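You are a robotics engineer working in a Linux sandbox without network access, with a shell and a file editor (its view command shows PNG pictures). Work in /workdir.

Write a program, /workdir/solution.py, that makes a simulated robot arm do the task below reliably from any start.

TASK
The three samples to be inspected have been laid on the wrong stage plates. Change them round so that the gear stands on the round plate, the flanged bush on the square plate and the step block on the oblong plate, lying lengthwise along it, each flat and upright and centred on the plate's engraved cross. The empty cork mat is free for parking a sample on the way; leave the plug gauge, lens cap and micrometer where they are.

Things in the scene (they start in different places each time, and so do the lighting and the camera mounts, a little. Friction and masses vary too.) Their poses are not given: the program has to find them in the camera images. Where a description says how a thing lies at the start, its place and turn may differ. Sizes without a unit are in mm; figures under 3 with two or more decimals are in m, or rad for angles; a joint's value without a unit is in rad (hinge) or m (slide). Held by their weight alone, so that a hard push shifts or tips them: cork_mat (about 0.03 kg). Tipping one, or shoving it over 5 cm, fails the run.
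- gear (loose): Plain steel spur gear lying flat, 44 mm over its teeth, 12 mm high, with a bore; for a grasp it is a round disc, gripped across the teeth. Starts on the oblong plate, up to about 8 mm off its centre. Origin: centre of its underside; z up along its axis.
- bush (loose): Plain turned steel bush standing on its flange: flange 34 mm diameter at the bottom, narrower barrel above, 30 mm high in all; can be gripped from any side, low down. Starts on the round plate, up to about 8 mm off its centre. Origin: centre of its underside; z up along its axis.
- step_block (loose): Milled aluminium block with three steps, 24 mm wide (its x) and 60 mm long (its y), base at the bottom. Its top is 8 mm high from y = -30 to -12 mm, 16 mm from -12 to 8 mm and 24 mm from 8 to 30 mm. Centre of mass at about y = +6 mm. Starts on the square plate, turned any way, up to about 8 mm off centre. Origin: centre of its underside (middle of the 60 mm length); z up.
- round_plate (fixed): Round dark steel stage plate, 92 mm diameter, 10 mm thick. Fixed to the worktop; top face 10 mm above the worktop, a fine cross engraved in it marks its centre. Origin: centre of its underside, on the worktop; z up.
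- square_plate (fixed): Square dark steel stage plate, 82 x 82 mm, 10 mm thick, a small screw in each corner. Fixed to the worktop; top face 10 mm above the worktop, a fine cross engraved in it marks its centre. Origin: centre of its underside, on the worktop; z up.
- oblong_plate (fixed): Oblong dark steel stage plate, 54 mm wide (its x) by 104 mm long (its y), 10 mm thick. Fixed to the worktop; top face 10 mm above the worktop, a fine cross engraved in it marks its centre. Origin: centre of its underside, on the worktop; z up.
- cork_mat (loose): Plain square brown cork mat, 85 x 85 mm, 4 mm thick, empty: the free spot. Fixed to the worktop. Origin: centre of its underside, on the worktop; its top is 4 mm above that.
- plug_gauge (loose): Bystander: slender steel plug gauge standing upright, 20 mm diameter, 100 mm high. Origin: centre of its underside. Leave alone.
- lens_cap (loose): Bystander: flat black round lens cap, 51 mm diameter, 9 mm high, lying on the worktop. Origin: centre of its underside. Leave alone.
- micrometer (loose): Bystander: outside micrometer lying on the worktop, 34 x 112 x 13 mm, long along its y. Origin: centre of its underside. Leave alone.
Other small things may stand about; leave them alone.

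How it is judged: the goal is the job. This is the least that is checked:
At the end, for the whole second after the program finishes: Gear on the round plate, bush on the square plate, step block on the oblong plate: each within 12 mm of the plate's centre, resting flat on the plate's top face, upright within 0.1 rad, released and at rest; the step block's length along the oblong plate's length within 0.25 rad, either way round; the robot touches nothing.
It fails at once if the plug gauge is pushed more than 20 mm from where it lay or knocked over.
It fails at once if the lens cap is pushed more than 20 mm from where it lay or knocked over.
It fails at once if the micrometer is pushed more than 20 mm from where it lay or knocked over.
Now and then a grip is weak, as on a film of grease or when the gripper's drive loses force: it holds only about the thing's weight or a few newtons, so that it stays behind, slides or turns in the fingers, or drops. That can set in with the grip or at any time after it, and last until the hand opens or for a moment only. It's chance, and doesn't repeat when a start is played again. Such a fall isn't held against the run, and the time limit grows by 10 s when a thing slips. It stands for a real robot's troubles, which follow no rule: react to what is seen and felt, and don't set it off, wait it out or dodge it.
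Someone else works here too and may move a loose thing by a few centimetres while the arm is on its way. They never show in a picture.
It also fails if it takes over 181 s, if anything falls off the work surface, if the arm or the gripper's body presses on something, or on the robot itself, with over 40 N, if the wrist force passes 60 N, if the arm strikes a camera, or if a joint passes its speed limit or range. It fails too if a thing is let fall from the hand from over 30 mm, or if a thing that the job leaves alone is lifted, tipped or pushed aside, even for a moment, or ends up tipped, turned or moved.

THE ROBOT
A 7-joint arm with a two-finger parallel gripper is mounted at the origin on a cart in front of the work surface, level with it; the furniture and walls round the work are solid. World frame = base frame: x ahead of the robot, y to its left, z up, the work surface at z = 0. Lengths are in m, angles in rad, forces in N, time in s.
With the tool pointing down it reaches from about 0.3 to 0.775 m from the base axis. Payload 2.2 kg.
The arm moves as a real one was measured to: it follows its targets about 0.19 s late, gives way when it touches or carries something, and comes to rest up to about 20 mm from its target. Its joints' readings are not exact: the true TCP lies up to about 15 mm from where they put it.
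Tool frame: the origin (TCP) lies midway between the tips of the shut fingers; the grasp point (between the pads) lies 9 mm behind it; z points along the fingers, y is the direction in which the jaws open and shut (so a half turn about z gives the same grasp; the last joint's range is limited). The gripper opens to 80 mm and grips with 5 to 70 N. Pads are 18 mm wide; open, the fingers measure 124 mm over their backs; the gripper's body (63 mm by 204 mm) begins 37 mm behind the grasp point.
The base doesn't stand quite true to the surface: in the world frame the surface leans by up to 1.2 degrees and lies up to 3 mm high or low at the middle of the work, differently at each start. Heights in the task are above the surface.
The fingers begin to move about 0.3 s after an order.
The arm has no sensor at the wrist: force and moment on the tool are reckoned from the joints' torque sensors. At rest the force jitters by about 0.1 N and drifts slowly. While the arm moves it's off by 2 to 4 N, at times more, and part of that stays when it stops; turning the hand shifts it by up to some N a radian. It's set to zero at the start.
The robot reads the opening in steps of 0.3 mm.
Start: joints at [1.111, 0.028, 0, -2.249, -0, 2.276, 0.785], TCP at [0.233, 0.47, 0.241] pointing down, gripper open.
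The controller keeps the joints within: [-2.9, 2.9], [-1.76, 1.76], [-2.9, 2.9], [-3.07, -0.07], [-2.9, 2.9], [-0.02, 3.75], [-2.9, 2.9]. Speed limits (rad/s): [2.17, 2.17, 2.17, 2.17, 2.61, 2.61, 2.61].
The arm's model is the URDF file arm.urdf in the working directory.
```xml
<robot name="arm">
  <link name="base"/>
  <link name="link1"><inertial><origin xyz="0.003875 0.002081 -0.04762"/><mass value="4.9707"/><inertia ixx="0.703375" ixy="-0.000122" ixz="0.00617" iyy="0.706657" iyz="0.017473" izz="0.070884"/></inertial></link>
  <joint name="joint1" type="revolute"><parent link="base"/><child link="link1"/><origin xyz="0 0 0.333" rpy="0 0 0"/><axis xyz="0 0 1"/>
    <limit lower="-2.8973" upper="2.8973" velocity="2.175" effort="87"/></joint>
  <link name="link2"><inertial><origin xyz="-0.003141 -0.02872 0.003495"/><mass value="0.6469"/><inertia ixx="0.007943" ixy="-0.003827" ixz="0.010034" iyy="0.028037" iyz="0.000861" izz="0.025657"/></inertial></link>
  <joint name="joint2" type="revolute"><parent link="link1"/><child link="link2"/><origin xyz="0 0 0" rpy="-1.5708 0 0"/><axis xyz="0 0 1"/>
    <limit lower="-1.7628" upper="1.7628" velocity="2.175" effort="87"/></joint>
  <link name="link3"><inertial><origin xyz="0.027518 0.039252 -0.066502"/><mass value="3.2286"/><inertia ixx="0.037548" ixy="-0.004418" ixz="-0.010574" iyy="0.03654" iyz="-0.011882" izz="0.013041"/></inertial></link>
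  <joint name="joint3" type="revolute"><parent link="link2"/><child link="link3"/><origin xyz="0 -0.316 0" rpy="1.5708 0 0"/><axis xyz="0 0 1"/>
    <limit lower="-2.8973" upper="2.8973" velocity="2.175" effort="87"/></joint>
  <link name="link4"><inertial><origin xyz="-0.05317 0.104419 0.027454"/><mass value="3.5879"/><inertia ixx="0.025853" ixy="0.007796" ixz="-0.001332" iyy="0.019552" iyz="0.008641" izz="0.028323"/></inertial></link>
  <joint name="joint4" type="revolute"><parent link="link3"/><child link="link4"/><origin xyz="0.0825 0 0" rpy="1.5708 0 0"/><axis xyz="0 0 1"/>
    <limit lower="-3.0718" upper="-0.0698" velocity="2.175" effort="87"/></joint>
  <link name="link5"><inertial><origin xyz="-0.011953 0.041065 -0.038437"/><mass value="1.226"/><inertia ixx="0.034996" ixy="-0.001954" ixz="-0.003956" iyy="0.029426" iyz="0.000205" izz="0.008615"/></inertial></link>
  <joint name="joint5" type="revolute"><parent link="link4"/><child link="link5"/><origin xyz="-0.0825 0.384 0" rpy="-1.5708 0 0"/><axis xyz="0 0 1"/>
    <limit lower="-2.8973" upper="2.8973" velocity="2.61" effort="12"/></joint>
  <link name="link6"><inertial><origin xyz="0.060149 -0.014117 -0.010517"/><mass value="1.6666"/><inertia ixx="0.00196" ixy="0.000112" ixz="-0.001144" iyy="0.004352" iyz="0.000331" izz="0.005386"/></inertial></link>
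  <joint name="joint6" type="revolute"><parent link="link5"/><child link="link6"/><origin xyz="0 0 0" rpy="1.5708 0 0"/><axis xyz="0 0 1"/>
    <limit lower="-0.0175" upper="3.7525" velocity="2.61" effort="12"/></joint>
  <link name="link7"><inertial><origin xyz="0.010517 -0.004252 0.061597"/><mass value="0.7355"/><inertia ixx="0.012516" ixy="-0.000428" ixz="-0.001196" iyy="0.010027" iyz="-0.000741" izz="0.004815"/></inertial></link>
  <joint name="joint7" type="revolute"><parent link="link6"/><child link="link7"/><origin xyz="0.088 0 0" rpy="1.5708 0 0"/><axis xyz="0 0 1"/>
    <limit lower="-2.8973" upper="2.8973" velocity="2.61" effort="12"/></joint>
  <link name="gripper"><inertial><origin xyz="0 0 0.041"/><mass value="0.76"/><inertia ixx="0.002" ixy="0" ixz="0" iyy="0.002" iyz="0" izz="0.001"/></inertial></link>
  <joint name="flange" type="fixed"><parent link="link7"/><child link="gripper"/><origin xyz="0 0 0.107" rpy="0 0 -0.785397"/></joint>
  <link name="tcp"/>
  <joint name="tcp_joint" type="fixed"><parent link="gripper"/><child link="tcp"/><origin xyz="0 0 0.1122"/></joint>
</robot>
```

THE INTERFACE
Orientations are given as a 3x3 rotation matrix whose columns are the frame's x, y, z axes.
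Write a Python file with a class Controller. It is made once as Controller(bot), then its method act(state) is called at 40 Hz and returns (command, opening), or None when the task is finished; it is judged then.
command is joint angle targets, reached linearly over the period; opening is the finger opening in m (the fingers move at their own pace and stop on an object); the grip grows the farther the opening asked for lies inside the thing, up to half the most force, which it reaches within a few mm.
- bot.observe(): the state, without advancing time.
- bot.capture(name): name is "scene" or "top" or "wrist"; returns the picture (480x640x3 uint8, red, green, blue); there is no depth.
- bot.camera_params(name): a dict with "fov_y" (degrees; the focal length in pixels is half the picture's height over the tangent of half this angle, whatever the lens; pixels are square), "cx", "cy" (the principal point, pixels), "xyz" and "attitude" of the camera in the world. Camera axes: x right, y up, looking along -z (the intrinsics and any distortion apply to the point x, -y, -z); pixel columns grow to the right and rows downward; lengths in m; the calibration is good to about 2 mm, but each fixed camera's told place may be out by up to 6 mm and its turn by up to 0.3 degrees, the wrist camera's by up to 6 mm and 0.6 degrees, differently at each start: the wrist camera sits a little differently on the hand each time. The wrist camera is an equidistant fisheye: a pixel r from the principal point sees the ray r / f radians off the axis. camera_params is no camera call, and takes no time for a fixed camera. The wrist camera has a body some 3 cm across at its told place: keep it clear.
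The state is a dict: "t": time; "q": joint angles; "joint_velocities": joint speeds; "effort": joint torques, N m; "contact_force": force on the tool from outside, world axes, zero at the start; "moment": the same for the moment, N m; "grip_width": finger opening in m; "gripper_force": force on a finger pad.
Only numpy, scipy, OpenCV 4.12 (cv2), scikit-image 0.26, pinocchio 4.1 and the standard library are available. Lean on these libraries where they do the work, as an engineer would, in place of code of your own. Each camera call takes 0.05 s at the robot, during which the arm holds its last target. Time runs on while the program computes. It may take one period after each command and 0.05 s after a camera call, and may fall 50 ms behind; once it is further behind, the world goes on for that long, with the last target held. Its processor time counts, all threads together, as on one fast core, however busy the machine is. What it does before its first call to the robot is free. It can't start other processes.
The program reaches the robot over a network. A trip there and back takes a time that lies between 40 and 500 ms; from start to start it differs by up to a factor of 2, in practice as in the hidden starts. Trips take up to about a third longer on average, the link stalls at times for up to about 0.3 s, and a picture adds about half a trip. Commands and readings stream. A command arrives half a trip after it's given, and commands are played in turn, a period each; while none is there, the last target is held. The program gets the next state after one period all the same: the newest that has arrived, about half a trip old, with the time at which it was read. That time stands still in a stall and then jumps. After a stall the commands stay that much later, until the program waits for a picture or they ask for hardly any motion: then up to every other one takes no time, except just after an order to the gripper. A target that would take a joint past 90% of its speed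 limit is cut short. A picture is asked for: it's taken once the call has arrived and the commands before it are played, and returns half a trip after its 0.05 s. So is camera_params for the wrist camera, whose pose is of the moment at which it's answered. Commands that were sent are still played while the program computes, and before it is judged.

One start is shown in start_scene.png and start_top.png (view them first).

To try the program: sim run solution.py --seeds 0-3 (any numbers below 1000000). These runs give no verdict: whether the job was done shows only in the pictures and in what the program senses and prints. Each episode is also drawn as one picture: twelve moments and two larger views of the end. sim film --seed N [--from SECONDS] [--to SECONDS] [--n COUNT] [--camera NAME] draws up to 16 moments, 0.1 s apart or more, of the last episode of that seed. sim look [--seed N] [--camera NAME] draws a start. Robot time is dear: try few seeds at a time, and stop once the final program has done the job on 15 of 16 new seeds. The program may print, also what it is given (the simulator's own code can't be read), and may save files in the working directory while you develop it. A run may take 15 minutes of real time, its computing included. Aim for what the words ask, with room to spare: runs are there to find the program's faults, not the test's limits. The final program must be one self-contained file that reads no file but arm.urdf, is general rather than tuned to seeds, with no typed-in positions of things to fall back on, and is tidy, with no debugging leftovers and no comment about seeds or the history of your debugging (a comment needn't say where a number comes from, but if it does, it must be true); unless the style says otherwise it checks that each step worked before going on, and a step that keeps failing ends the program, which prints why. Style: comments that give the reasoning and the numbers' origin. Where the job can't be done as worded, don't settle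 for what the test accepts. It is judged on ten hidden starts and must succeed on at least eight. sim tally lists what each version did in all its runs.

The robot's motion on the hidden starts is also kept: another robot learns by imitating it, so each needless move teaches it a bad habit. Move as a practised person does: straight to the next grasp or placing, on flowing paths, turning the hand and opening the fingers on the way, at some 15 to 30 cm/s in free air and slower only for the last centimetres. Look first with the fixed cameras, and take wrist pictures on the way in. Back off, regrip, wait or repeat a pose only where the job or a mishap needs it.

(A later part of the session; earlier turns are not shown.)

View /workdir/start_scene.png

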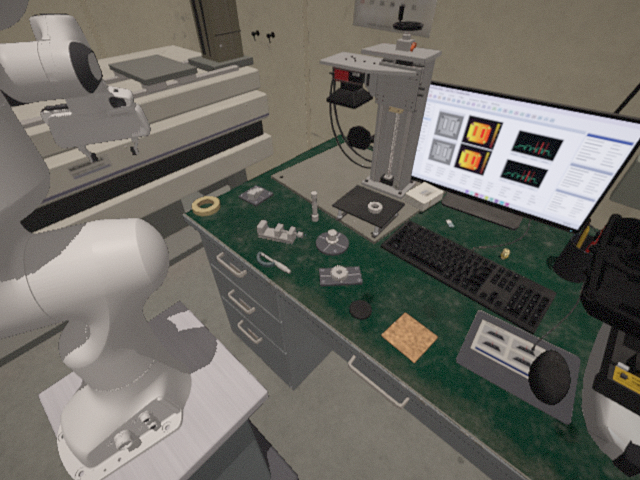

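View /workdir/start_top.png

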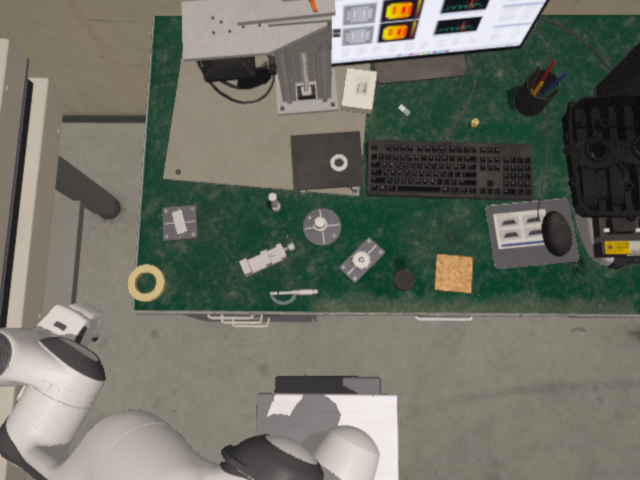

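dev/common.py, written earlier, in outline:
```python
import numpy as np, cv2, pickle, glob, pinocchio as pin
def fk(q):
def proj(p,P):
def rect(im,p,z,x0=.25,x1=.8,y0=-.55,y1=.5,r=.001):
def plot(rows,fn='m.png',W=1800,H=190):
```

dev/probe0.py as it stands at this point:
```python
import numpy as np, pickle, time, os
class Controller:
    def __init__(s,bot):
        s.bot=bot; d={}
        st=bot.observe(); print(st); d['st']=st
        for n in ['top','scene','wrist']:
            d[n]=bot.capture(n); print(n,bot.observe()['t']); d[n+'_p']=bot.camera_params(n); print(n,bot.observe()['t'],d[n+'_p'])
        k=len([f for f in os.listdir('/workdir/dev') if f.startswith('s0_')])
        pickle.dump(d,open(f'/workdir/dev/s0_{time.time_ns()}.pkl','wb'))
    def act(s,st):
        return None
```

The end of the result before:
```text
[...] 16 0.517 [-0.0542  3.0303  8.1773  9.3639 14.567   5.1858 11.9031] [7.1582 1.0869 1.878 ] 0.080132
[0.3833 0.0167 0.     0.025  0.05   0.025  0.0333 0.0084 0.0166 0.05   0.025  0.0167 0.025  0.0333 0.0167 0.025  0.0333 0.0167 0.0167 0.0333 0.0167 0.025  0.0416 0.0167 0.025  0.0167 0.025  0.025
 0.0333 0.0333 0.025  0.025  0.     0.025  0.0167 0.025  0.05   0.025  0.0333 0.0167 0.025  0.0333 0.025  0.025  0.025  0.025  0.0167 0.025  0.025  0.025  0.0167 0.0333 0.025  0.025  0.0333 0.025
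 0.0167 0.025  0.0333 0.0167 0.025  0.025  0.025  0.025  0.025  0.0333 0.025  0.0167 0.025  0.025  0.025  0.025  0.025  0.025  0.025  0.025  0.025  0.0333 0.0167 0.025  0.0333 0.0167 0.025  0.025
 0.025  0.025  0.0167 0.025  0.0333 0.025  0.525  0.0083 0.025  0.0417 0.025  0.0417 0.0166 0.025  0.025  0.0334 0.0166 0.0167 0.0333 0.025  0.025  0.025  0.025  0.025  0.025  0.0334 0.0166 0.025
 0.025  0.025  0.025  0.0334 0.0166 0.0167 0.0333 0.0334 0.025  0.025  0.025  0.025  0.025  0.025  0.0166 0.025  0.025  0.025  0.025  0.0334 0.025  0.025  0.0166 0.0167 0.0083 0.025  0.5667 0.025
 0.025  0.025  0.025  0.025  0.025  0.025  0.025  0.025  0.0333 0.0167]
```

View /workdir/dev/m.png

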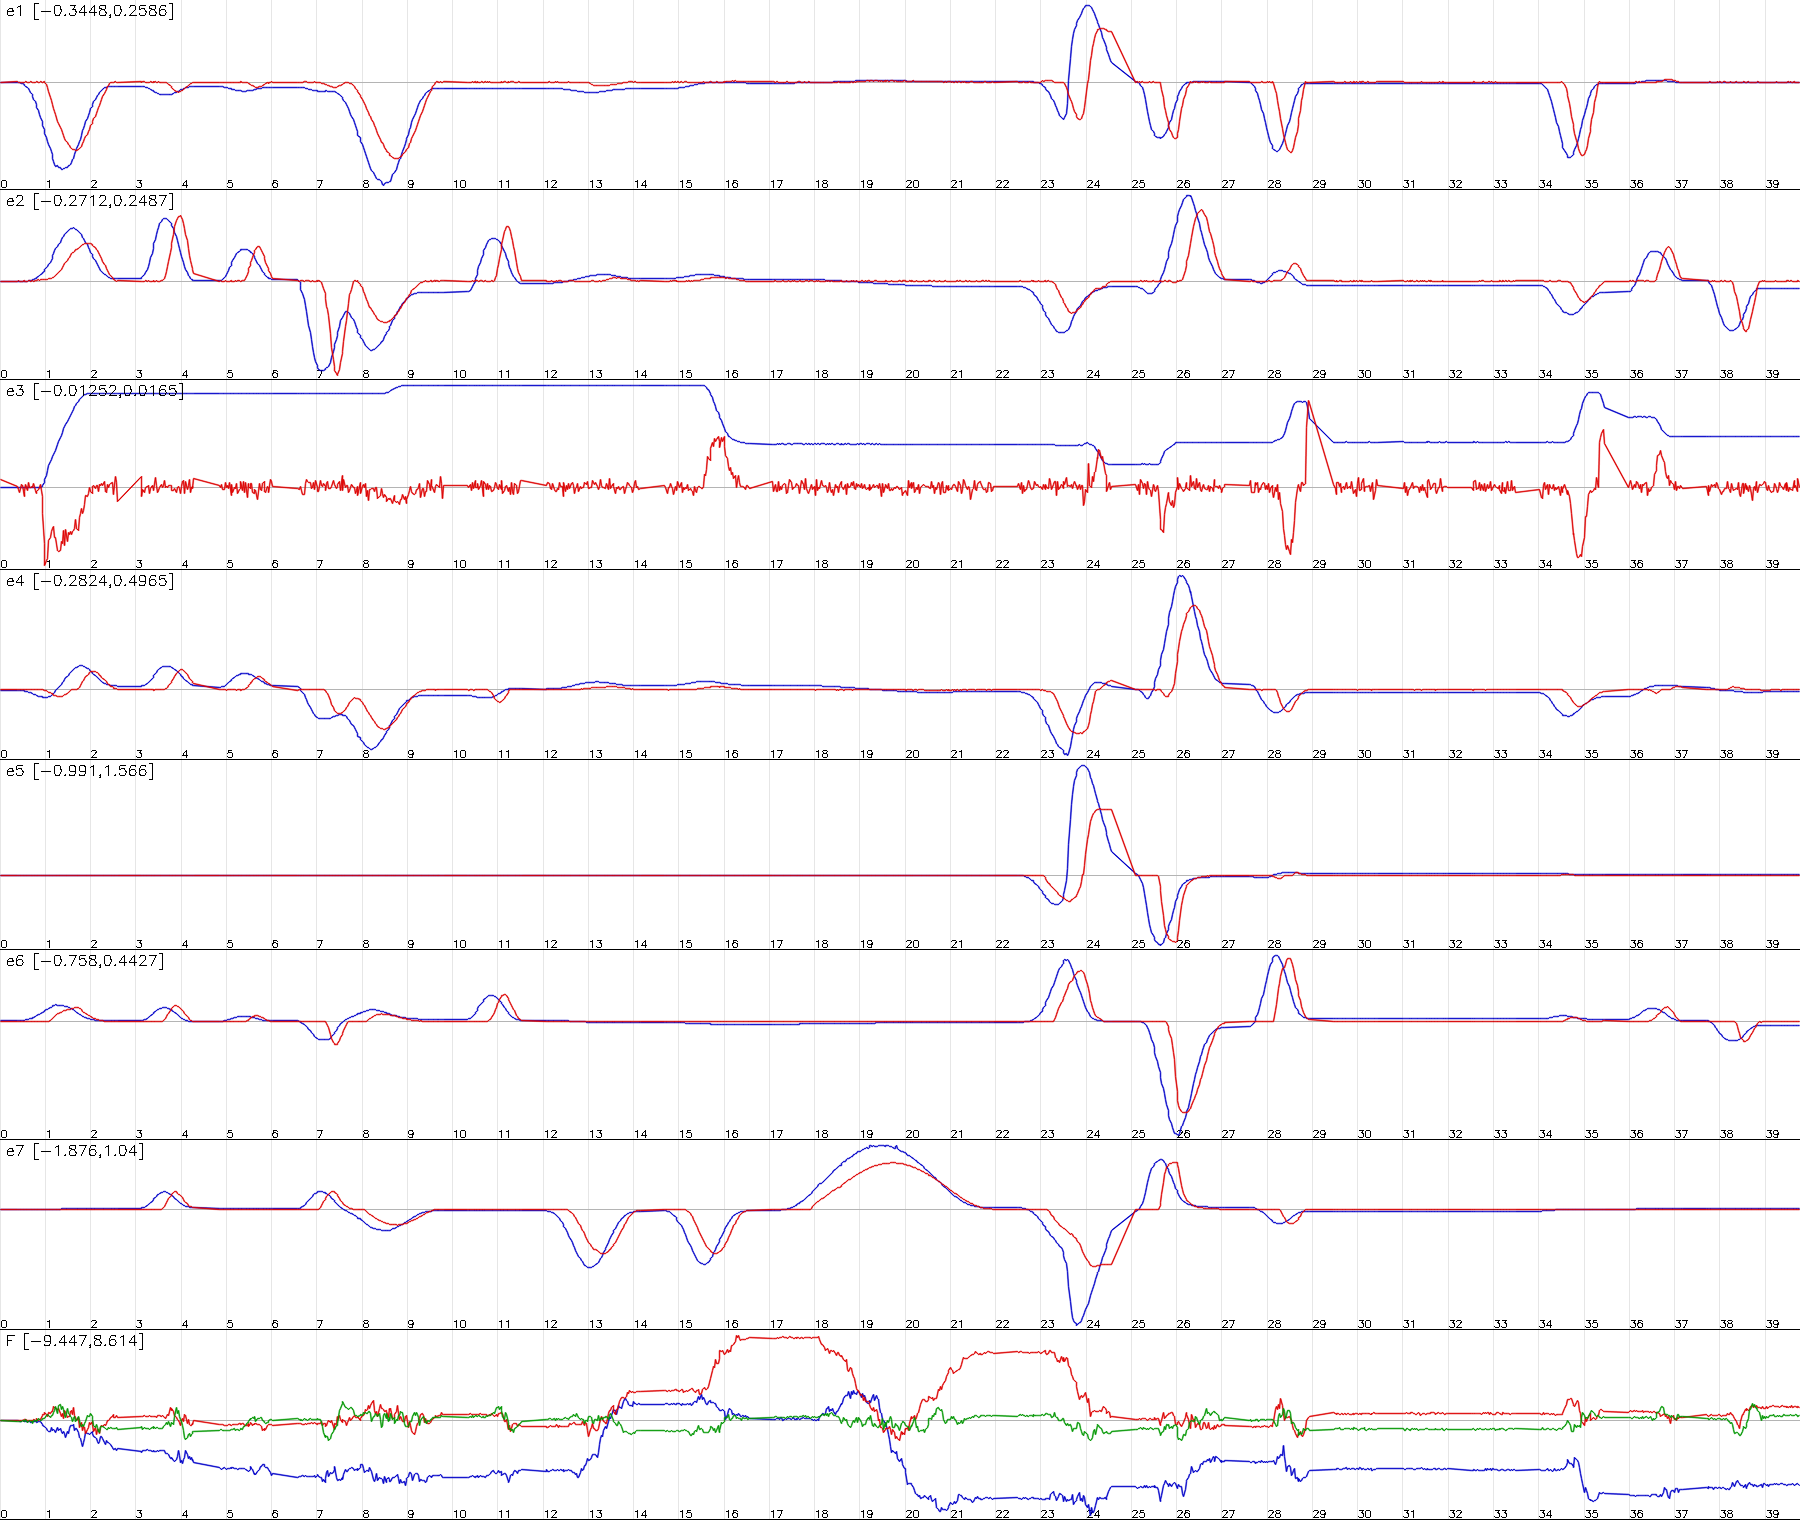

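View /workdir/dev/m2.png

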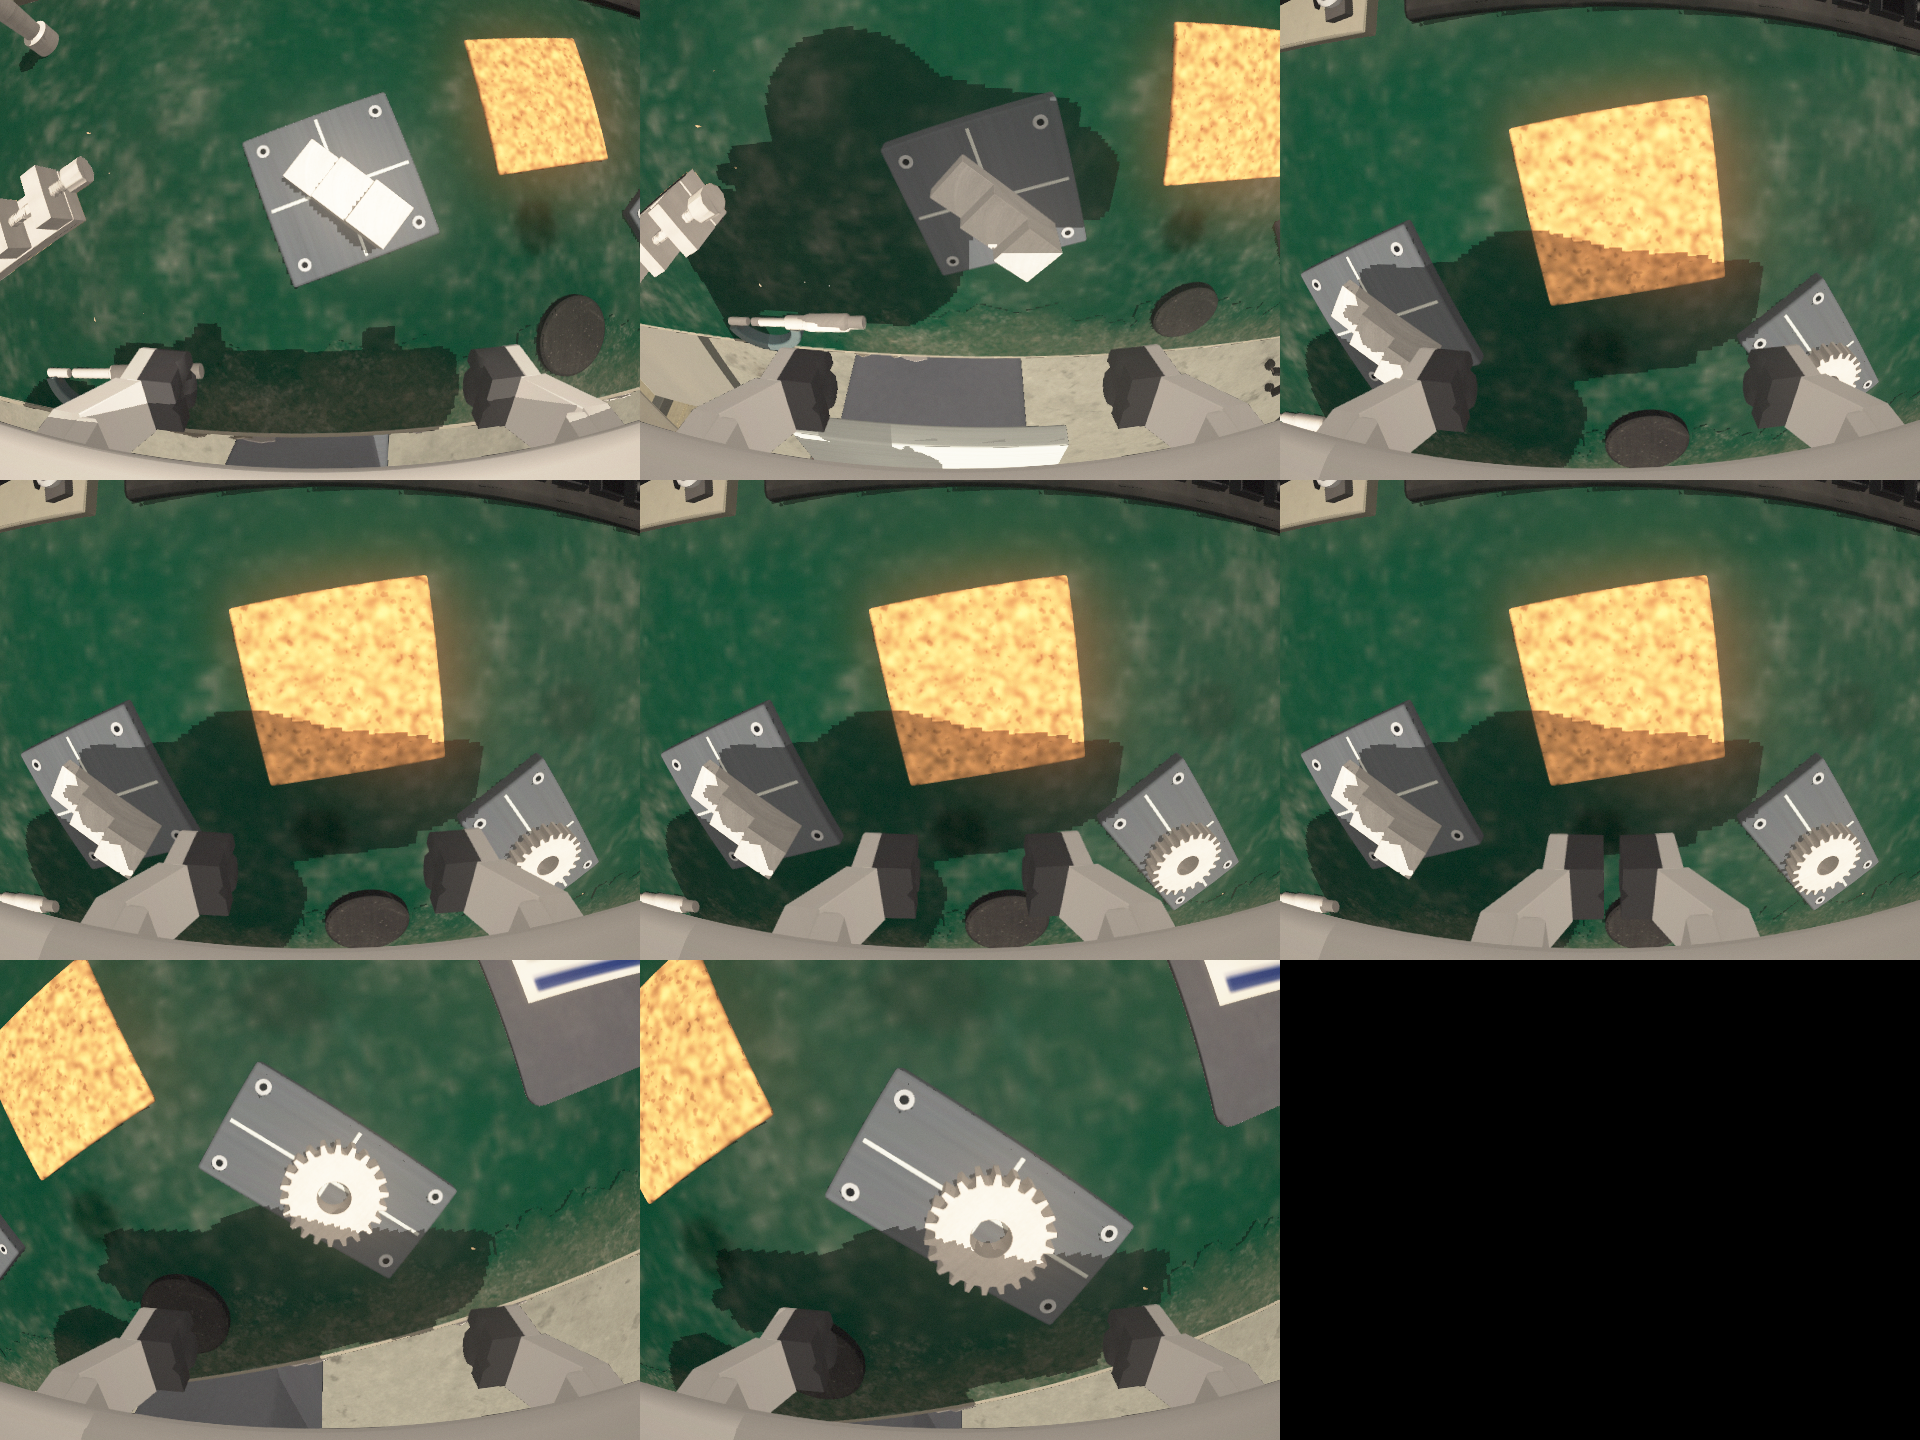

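```bash
cd /workdir/dev; cat > b.py <<'E'
from common import *
log,pics=pickle.load(open('p1.pkl','rb'))
Kq=np.diag([40,30,50,25,35,25,10.]);Kx=np.diag([750,750,750,15,15,15.])
Dq=np.diag([4,6,5,5,3,2,1.]);Dx=np.diag([37,37,37,2,2,2.])
def J(q): return pin.computeFrameJacobian(M,D,q,F,pin.LOCAL_WORLD_ALIGNED).copy()
FG=M.getFrameId('gripper')
def JG(q): return pin.computeFrameJacobian(M,D,q,FG,pin.LOCAL_WORLD_ALIGNED).copy()
for k,p in enumerate(pics):
    i=[i for i,l in enumerate(log) if l['npic']==k]
    if not i:continue
    l=log[i[-1]];q=p['st']['q'];e=l['cmd']-q;j=JG(q)
    print(k,((Kq+j.T@Kx@j)@e).round(2),((Kq+j.T@np.diag([400,400,400,15,15,15])@j)@e).round(2),(p['st']['effort']-pin.computeGeneralizedGravity(M,D,q)).round(2))
E
python b.py
```

```text
1 [-0.43 -1.22  0.88  2.66  0.21  0.85  0.4 ] [-0.59 -0.63  0.72  1.68  0.21  0.58  0.4 ] [-2.2  -0.98 -0.84  2.82  0.23  0.92  0.51]
2 [-0.92 -2.21  0.49  2.58  0.3   0.71  0.49] [-0.92 -1.25  0.5   1.57  0.3   0.45  0.49] [-2.61 -2.21 -1.1   3.65  0.25  1.09  0.52]
3 [-1.27 -1.59  0.22  2.47  0.17  0.8   0.16] [-1.04 -0.87  0.45  1.55  0.16  0.55  0.16] [-3.   -1.42 -1.4   3.46  0.13  1.1   0.16]
4 [-1.15 -3.36  0.49 -0.06 -0.24  0.65 -0.58] [-0.85 -2.38  0.8  -0.18 -0.25  0.67 -0.58] [-0.7  -2.26  0.96  1.94 -0.34  1.28 -0.61]
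5 [-1.06 -2.16  0.57  2.24 -0.23  0.9  -0.58] [-0.8  -1.35  0.84  1.34 -0.25  0.66 -0.58] [-0.07 -1.64  1.58  3.48 -0.42  1.24 -0.67]
6 [-1.57 -0.71  0.14  2.42 -0.19  0.32 -0.58] [-1.12 -0.28  0.6   1.5  -0.22  0.08 -0.58] [-2.54 -0.25 -0.84  1.37 -0.19  0.02 -0.59]
7 [ 0.93 -1.09  1.43  2.77 -0.37  0.1  -0.58] [ 0.61 -0.47  1.09  1.69 -0.35 -0.18 -0.58] [-2.71 -0.17 -2.4   2.01 -0.7  -0.04 -1.1 ]
8 [ 1.25 -1.55  1.61 -0.05  0.13 -0.08  0.49] [ 0.58 -1.04  0.91 -0.13  0.18 -0.11  0.49] [-1.52 -1.73 -1.3   3.46 -0.35  0.91 -0.2 ]
9 [ 0.54 -2.65  0.62  2.05  0.59  0.67 -0.57] [ 0.42 -1.77  0.51  1.26  0.69  0.45 -0.57] [ 0.86 -2.49  0.98  4.37  0.02  0.66 -0.68]
10 [ 1.2  -1.5   1.46  2.48 -0.82 -0.67  0.48] [ 0.61 -0.61  0.87  1.47 -0.86 -0.92  0.48] [ 1.34 -0.88  1.66  3.23 -0.89 -0.27  0.41]
11 [ 0.76 -1.56  1.35  0.08  0.74  0.68 -0.49] [ 0.43 -1.09  1.01 -0.01  0.75  0.66 -0.49] [ 1.21 -2.07  1.81  2.39  0.69  1.4  -0.54]
12 [ 0.76 -1.57  1.35  0.08  0.74  0.68 -0.49] [ 0.43 -1.1   1.01 -0.01  0.75  0.66 -0.49] [ 1.17 -2.05  1.75  2.34  0.68  1.41 -0.51]
13 [ 0.76 -1.57  1.35  0.08  0.74  0.68 -0.49] [ 0.43 -1.1   1.01 -0.01  0.75  0.66 -0.49] [ 1.18 -2.07  1.77  2.39  0.66  1.38 -0.51]
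14 [ 0.76 -1.56  1.35  0.08  0.74  0.68 -0.49] [ 0.43 -1.09  1.01 -0.01  0.75  0.66 -0.49] [ 1.22 -2.04  1.79  2.43  0.66  1.42 -0.52]
15 [ 0.67 -3.77  1.55 -0.11  0.65  0.69  0.12] [ 0.19 -2.58  1.06 -0.26  0.67  0.67  0.12] [ 2.59 -3.12  3.48  2.46  0.36  1.47 -0.13]
16 [ 1.23 -1.31  1.78  2.15  0.71  0.76  0.38] [ 0.53 -0.74  1.05  1.34  0.75  0.55  0.38] [ 2.88 -1.48  3.43  3.9   0.42  1.28  0.11]
```

```bash
cd /workdir/dev; cat > sysid.py <<'E'
from common import *
import sys
from scipy.optimize import least_squares
from scipy.interpolate import UnivariateSpline
from scipy.signal import savgol_filter
log,pics=pickle.load(open(sys.argv[1],'rb'))[:2]
FG=M.getFrameId('gripper')
segs=[]
for k in sorted(set(l['npic'] for l in log)):
    L=[l for l in log if l['npic']==k]
    if len(L)<45 or k in (9,10):continue
    t=np.array([l['t'] for l in L]);q=np.array([l['q'] for l in L]);c=np.array([l['cmd'] for l in L]);v=np.array([l['joint_velocities'] for l in L])
    tc=np.arange(len(L))*.025;tc+=np.percentile(t-tc,80)
    _,u=np.unique(t,return_index=True);t,q,v=t[u],q[u],v[u]
    tt=np.arange(t[0],t[-1],.025);I=lambda a:np.stack([np.interp(tt,t,a[:,j]) for j in range(7)],1)
    q=I(q);v=I(v);a=savgol_filter(v,7,2,deriv=1,delta=.025,axis=0)
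    Jg=np.array([pin.computeFrameJacobian(M,D,x,FG,pin.LOCAL_WORLD_ALIGNED).copy() for x in q])
    g=np.array([pin.computeGeneralizedGravity(M,D,x).copy() for x in q])
    tau=np.array([pin.rnea(M,D,*x).copy() for x in zip(q,v,a)])-g
    segs.append(dict(t=tt,q=q,v=v,a=a,tc=tc,c=c,J=Jg,tau=tau,g=g))
def unpack(x): return dict(Kq=x[:7],Dq=x[7:14],f=x[14:21],b=x[21:28],kx=x[28:30]*[100,1],dx=x[30:32],arm=x[32],zoff=x[33],m=x[34],fl=x[35],d=x[36:])
x0=np.r_[40,30,50,25,35,25,10,4,6,5,5,3,2,1,np.ones(7)*.7,np.zeros(7),4,15,37,2,.1,0,0,0,np.ones(len(segs))*.3]
def res(x,full=False):
    p=unpack(x);out=[];fu=[]
    for s,d in zip(segs,p['d']):
        c=np.stack([np.interp(s['t']-d,s['tc'],s['c'][:,j]) for j in range(7)],1);e=c-s['q'];J=s['J'].copy()
        J[:,:3]+=np.cross(J[:,3:].transpose(0,2,1),[0,0,-p['zoff']]).transpose(0,2,1)
        w=np.einsum('nij,nj->ni',J,e)*np.repeat(p['kx'],3)-np.einsum('nij,nj->ni',J,s['v'])*np.repeat(p['dx'],3)
        w[:,2]-=p['m']
        r=p['Kq']*e-p['Dq']*s['v']+np.einsum('nij,ni->nj',J,w)-s['tau']-p['arm']*s['a']-p['b']
        fu.append(r)
        out.append((r-(p['f']+p['fl']*abs(s['g']))*np.sign(s['v']))[abs(s['v'])>.015])
    if full:return fu
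    return np.r_[np.concatenate(out),(x[:7]-x0[:7])*1,(x[7:14]-x0[7:14])*.3,x[21:28]*.3]
r=least_squares(res,x0,loss='soft_l1',f_scale=.1)
for k,v in unpack(r.x).items():print(k,v)
print(np.median(abs(r.fun)),r.fun.std())
t=np.concatenate([s['t'] for s in segs]);fu=np.vstack(res(r.x,True));v=np.vstack([s['v'] for s in segs])
plot([(f'{j+1}',[(t,fu[:,j]),(t,np.clip(v[:,j]*5,-1,1))]) for j in range(7)])
E
python sysid.py p1.pkl
```

View /workdir/dev/m.png

```text
Kq [40.0018 29.8177 50.0071 22.4275 34.9954 24.924   9.9654]
Dq [5.6245 6.6049 5.0187 5.0547 3.1335 2.5838 1.2405]
f [0.8585 0.7411 0.6849 0.6388 0.7723 0.662  0.4736]
b [-0.2901  0.3223  0.3898 -0.5591 -0.0325 -0.3546 -0.0444]
kx [358.7919  13.1218]
dx [34.2479  1.7932]
arm 0.04722469528548308
zoff 0.007229499701349843
m 3.3546727887793217
fl 0.01039383883607789
d [0.399  0.3955 0.4075 0.4076 0.4098 0.4105 0.3975 0.4058 0.4111 0.3976 0.4189 0.4017]
0.03528691846636606 0.1736655404278804
```

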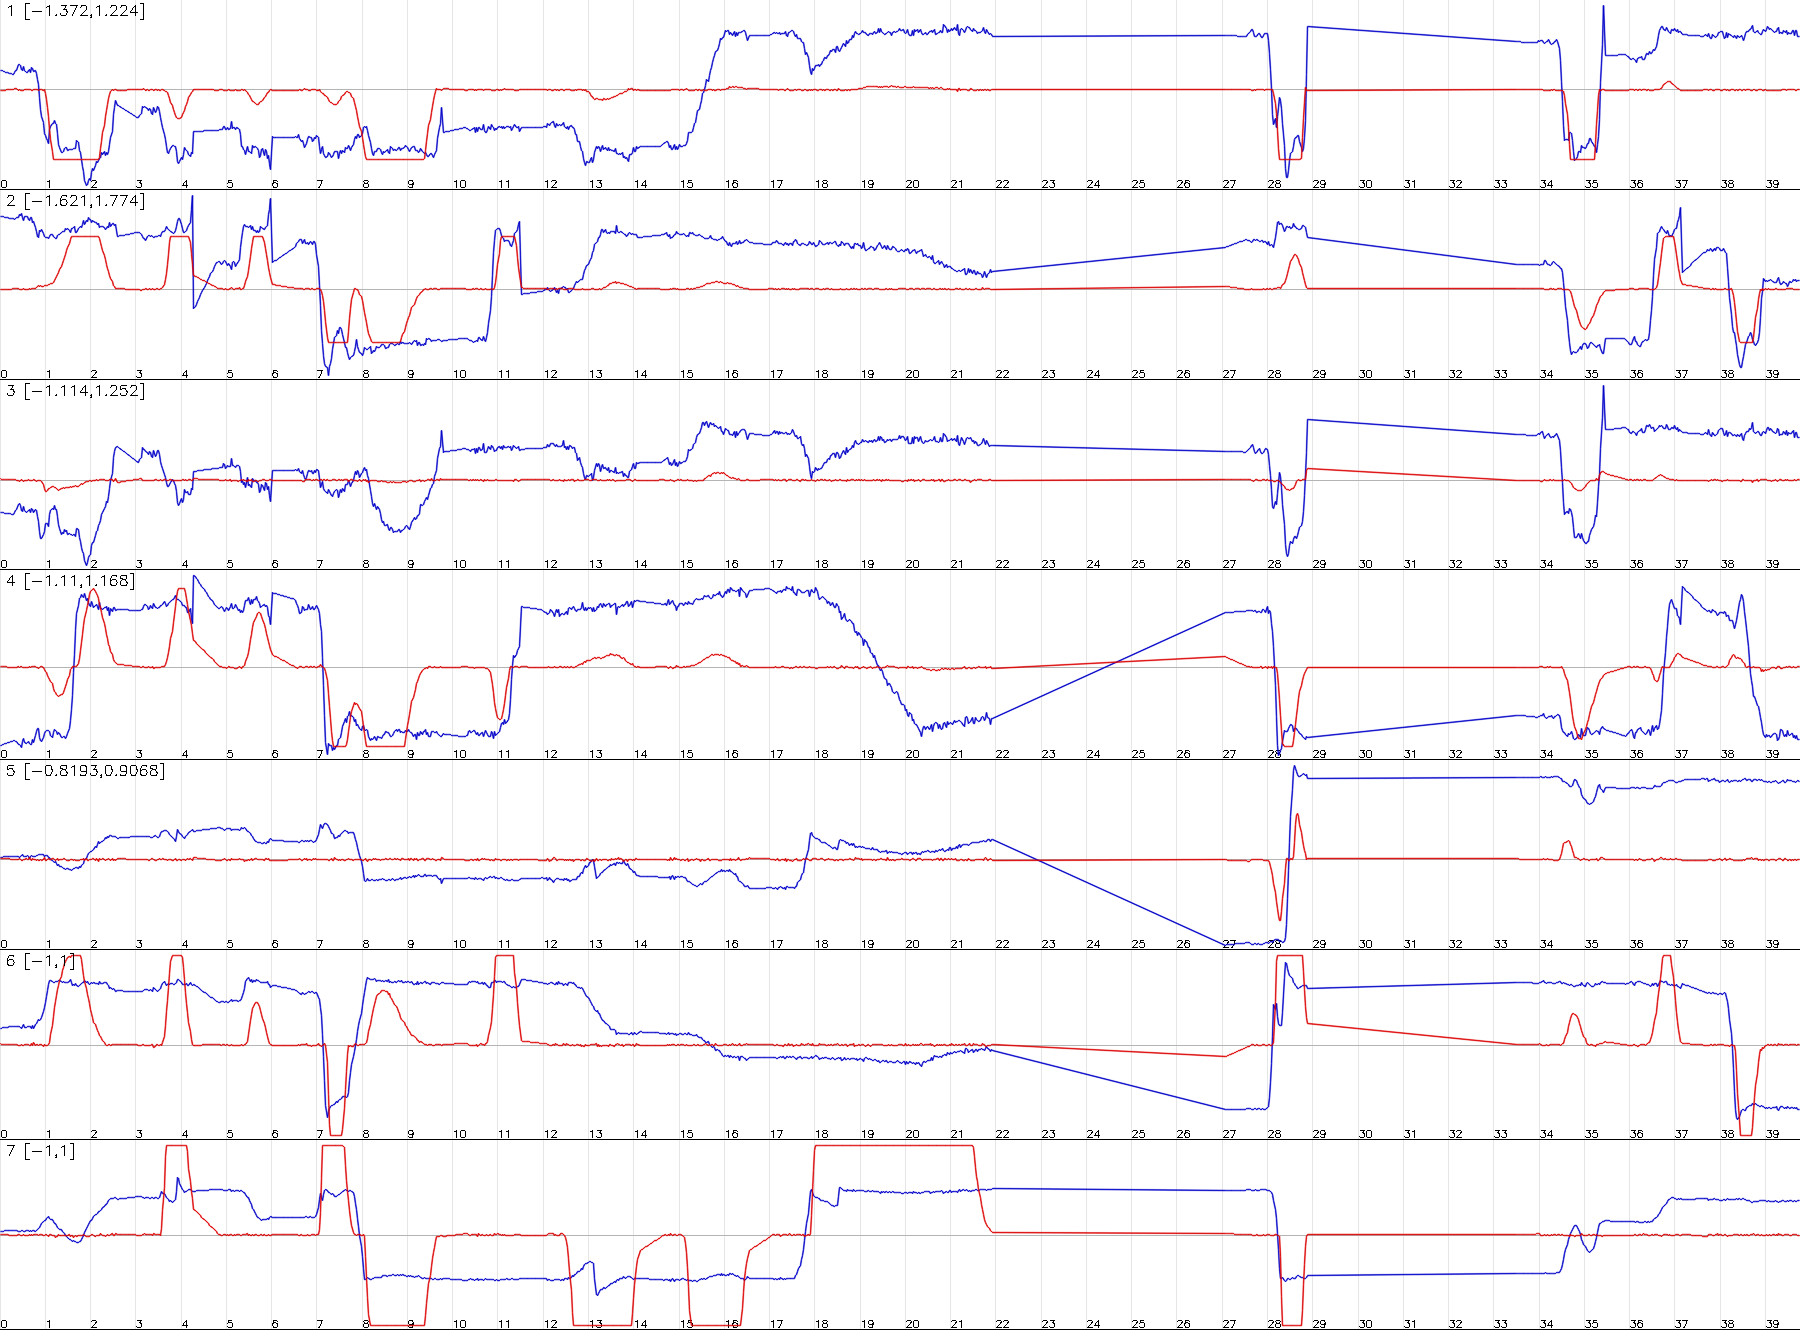

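```bash
cd /workdir; cat > dev/probe2.py <<'E'
import numpy as np, pickle, time, pinocchio as pin
exec(open('/workdir/dev/probe1.py').read().split('class Controller')[0])
class Controller:
    def __init__(s,bot):
        s.bot=bot;s.log=[];s.g=s.run();s.w=.08;s.n=0
        s.q0=bot.observe()['q'].copy();s.q=s.q0.copy()
    def run(s):
        x0=np.r_[fk(s.q)[:3,3],1.111];b=s.q.copy()
        for i in range(760):
            t=i/40;u=min(t/2.5,1);u=u*u*(3-2*u)
            x=np.array([.46+.07*np.sin(1.7*t),.3*np.cos(.62*t),.21+.04*np.sin(2.3*t),.8*np.sin(1.1*t)])
            x=x0+(x-x0)*u;b=ik(x[:3],Rd(x[3]),b)
            s.q=b+u*np.array([-.12*np.sin(1.3*t),0,.12*np.sin(1.3*t),0,.12*np.sin(1.9*t),0,0])
            s.w=.08 if i%200<100 else .03
            yield
            if i%190==189:s.bot.capture('wrist') if 0 else None;s.n+=1
        pickle.dump((s.log,[]),open(f'/workdir/dev/p2_{time.time_ns()}.pkl','wb'))
    def act(s,st):
        try: next(s.g)
        except StopIteration: return None
        s.log.append(dict(st,cmd=s.q.copy(),w=s.w,npic=s.n))
        return s.q,s.w
E
sim run dev/probe2.py --seeds 2-3; for f in dev/p2_*; do (cd dev; python sysid.py ../$f); done
rm dev/s0_*; sed -i 's/print([^;]*; *//g' dev/probe0.py; cat > dev/probe0.py <<'E'
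import pickle, time
class Controller:
    def __init__(s,bot):
        d={'st':bot.observe()}
        for n in ['top','scene','wrist']: d[n]=bot.capture(n)
        for n in ['top','scene']: d[n+'_p']=bot.camera_params(n)
        k=time.time_ns();print(k)
        pickle.dump(d,open(f'/workdir/dev/s0_{k}.pkl','wb'))
    def act(s,st):
        return None
E
sim run dev/probe0.py --seeds 0-29 > dev/s0.txt; cd dev; python - <<'E'
import re,os
for s,k in re.findall(r'seed (\d+): ran.*?printed:\s+(\d+)',open('s0.txt').read(),re.S): os.rename(f's0_{k}.pkl',f's0_{int(s):03d}.pkl')
E
ls; grep ran s0.txt | tr '\n' ' '
```

View /workdir/dev/m.png

```text
seed 2: ran (20.66 s)
  peaks (forces smoothed over 0.04 s; joint_speed as a share of its limit): {'wrist_N': 1.27, 'joint_speed': 0.45}
seed 3: ran (20.52 s)
  peaks (forces smoothed over 0.04 s; joint_speed as a share of its limit): {'wrist_N': 1.35, 'joint_speed': 0.45}
seed 2 drawn, picture: /workdir/pics/film_6_2.png
seed 3 drawn, picture: /workdir/pics/film_6_3.png
2 run
Kq [2.7134 6.9298 8.388  0.0905 1.6198 1.507  0.8962]
Dq [1.2725 3.0077 3.7247 0.1885 0.7023 0.6548 0.4052]
f [ 0.0989 -0.2404  0.0309 -0.2097  0.007  -0.0311  0.0184]
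b [-0.0098  0.0963  0.0572 -0.0799  0.0013 -0.0364  0.0093]
kx [48.3908 -0.6239]
dx [18.3771 -0.3113]
arm 0.02529478855787202
zoff -0.03669815799043805
m 0.71899094821137
fl 0.011363881409056729
d [0.0827 0.1026 0.146  0.1437]
0.04595196429350017 1.215241474810042
Kq [ 1.0605  4.8232  6.2529 -0.1776  0.7175  0.6422  0.3989]
Dq [0.6816 2.0426 3.5758 0.2265 0.3    0.3716 0.1964]
f [ 0.0721 -0.3319 -0.0463 -0.3491  0.0027 -0.0412  0.005 ]
b [ 0.0041  0.396   0.0356 -0.2928  0.0046 -0.0725  0.0069]
kx [36.7144 -0.4768]
dx [16.0554 -0.2428]
arm -0.007806222147780207
zoff -0.05194637658377954
m 1.1450057433517022
fl 0.014717818428305872
d [0.1431 0.1253 0.1621 0.1929]
0.04203806829062495 1.2730154824422617
a.py
b.py
common.py
m.png
m2.png
p1.pkl
p2_1799214059551043070.pkl
p2_1799214059669799737.pkl
probe0.py
probe1.py
probe2.py
s0.txt
s0_000.pkl
s0_001.pkl
s0_002.pkl
s0_003.pkl
s0_004.pkl
s0_005.pkl
s0_006.pkl
s0_007.pkl
s0_008.pkl
s0_009.pkl
s0_010.pkl
s0_011.pkl
s0_012.pkl
s0_013.pkl
s0_014.pkl
s0_015.pkl
s0_016.pkl
s0_017.pkl
s0_018.pkl
s0_019.pkl
s0_020.pkl
s0_021.pkl
s0_022.pkl
s0_023.pkl
s0_024.pkl
s0_025.pkl
s0_026.pkl
s0_027.pkl
s0_028.pkl
s0_029.pkl
sysid.py
seed 0: ran (2.92 s) seed 1: ran (2.8 s) seed 2: ran (3.22 s) seed 3: ran (2.59 s) seed 4: ran (3.28 s) seed 5: ran (2.78 s) seed 6: ran (2.98 s) seed 7: ran (2.43 s) seed 8: ran (2.68 s) seed 9: ran (2.78 s) seed 10: ran (2.58 s) seed 11: ran (2.4 s) seed 12: ran (2.82 s) seed 13: ran (2.83 s) seed 14: ran (2.48 s) seed 15: ran (2.64 s) seed 16: ran (2.68 s) seed 17: ran (2.48 s) seed 18: ran (2.4 s) seed 19: ran (2.66 s) seed 20: ran (3.27 s) seed 21: ran (2.75 s) seed 22: ran (2.52 s) seed 23: ran (2.82 s) seed 24: ran (2.45 s) seed 25: ran (2.57 s) seed 26: ran (2.7 s) seed 27: ran (2.82 s) seed 28: ran (2.6 s) seed 29: ran (2.68 s)
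```

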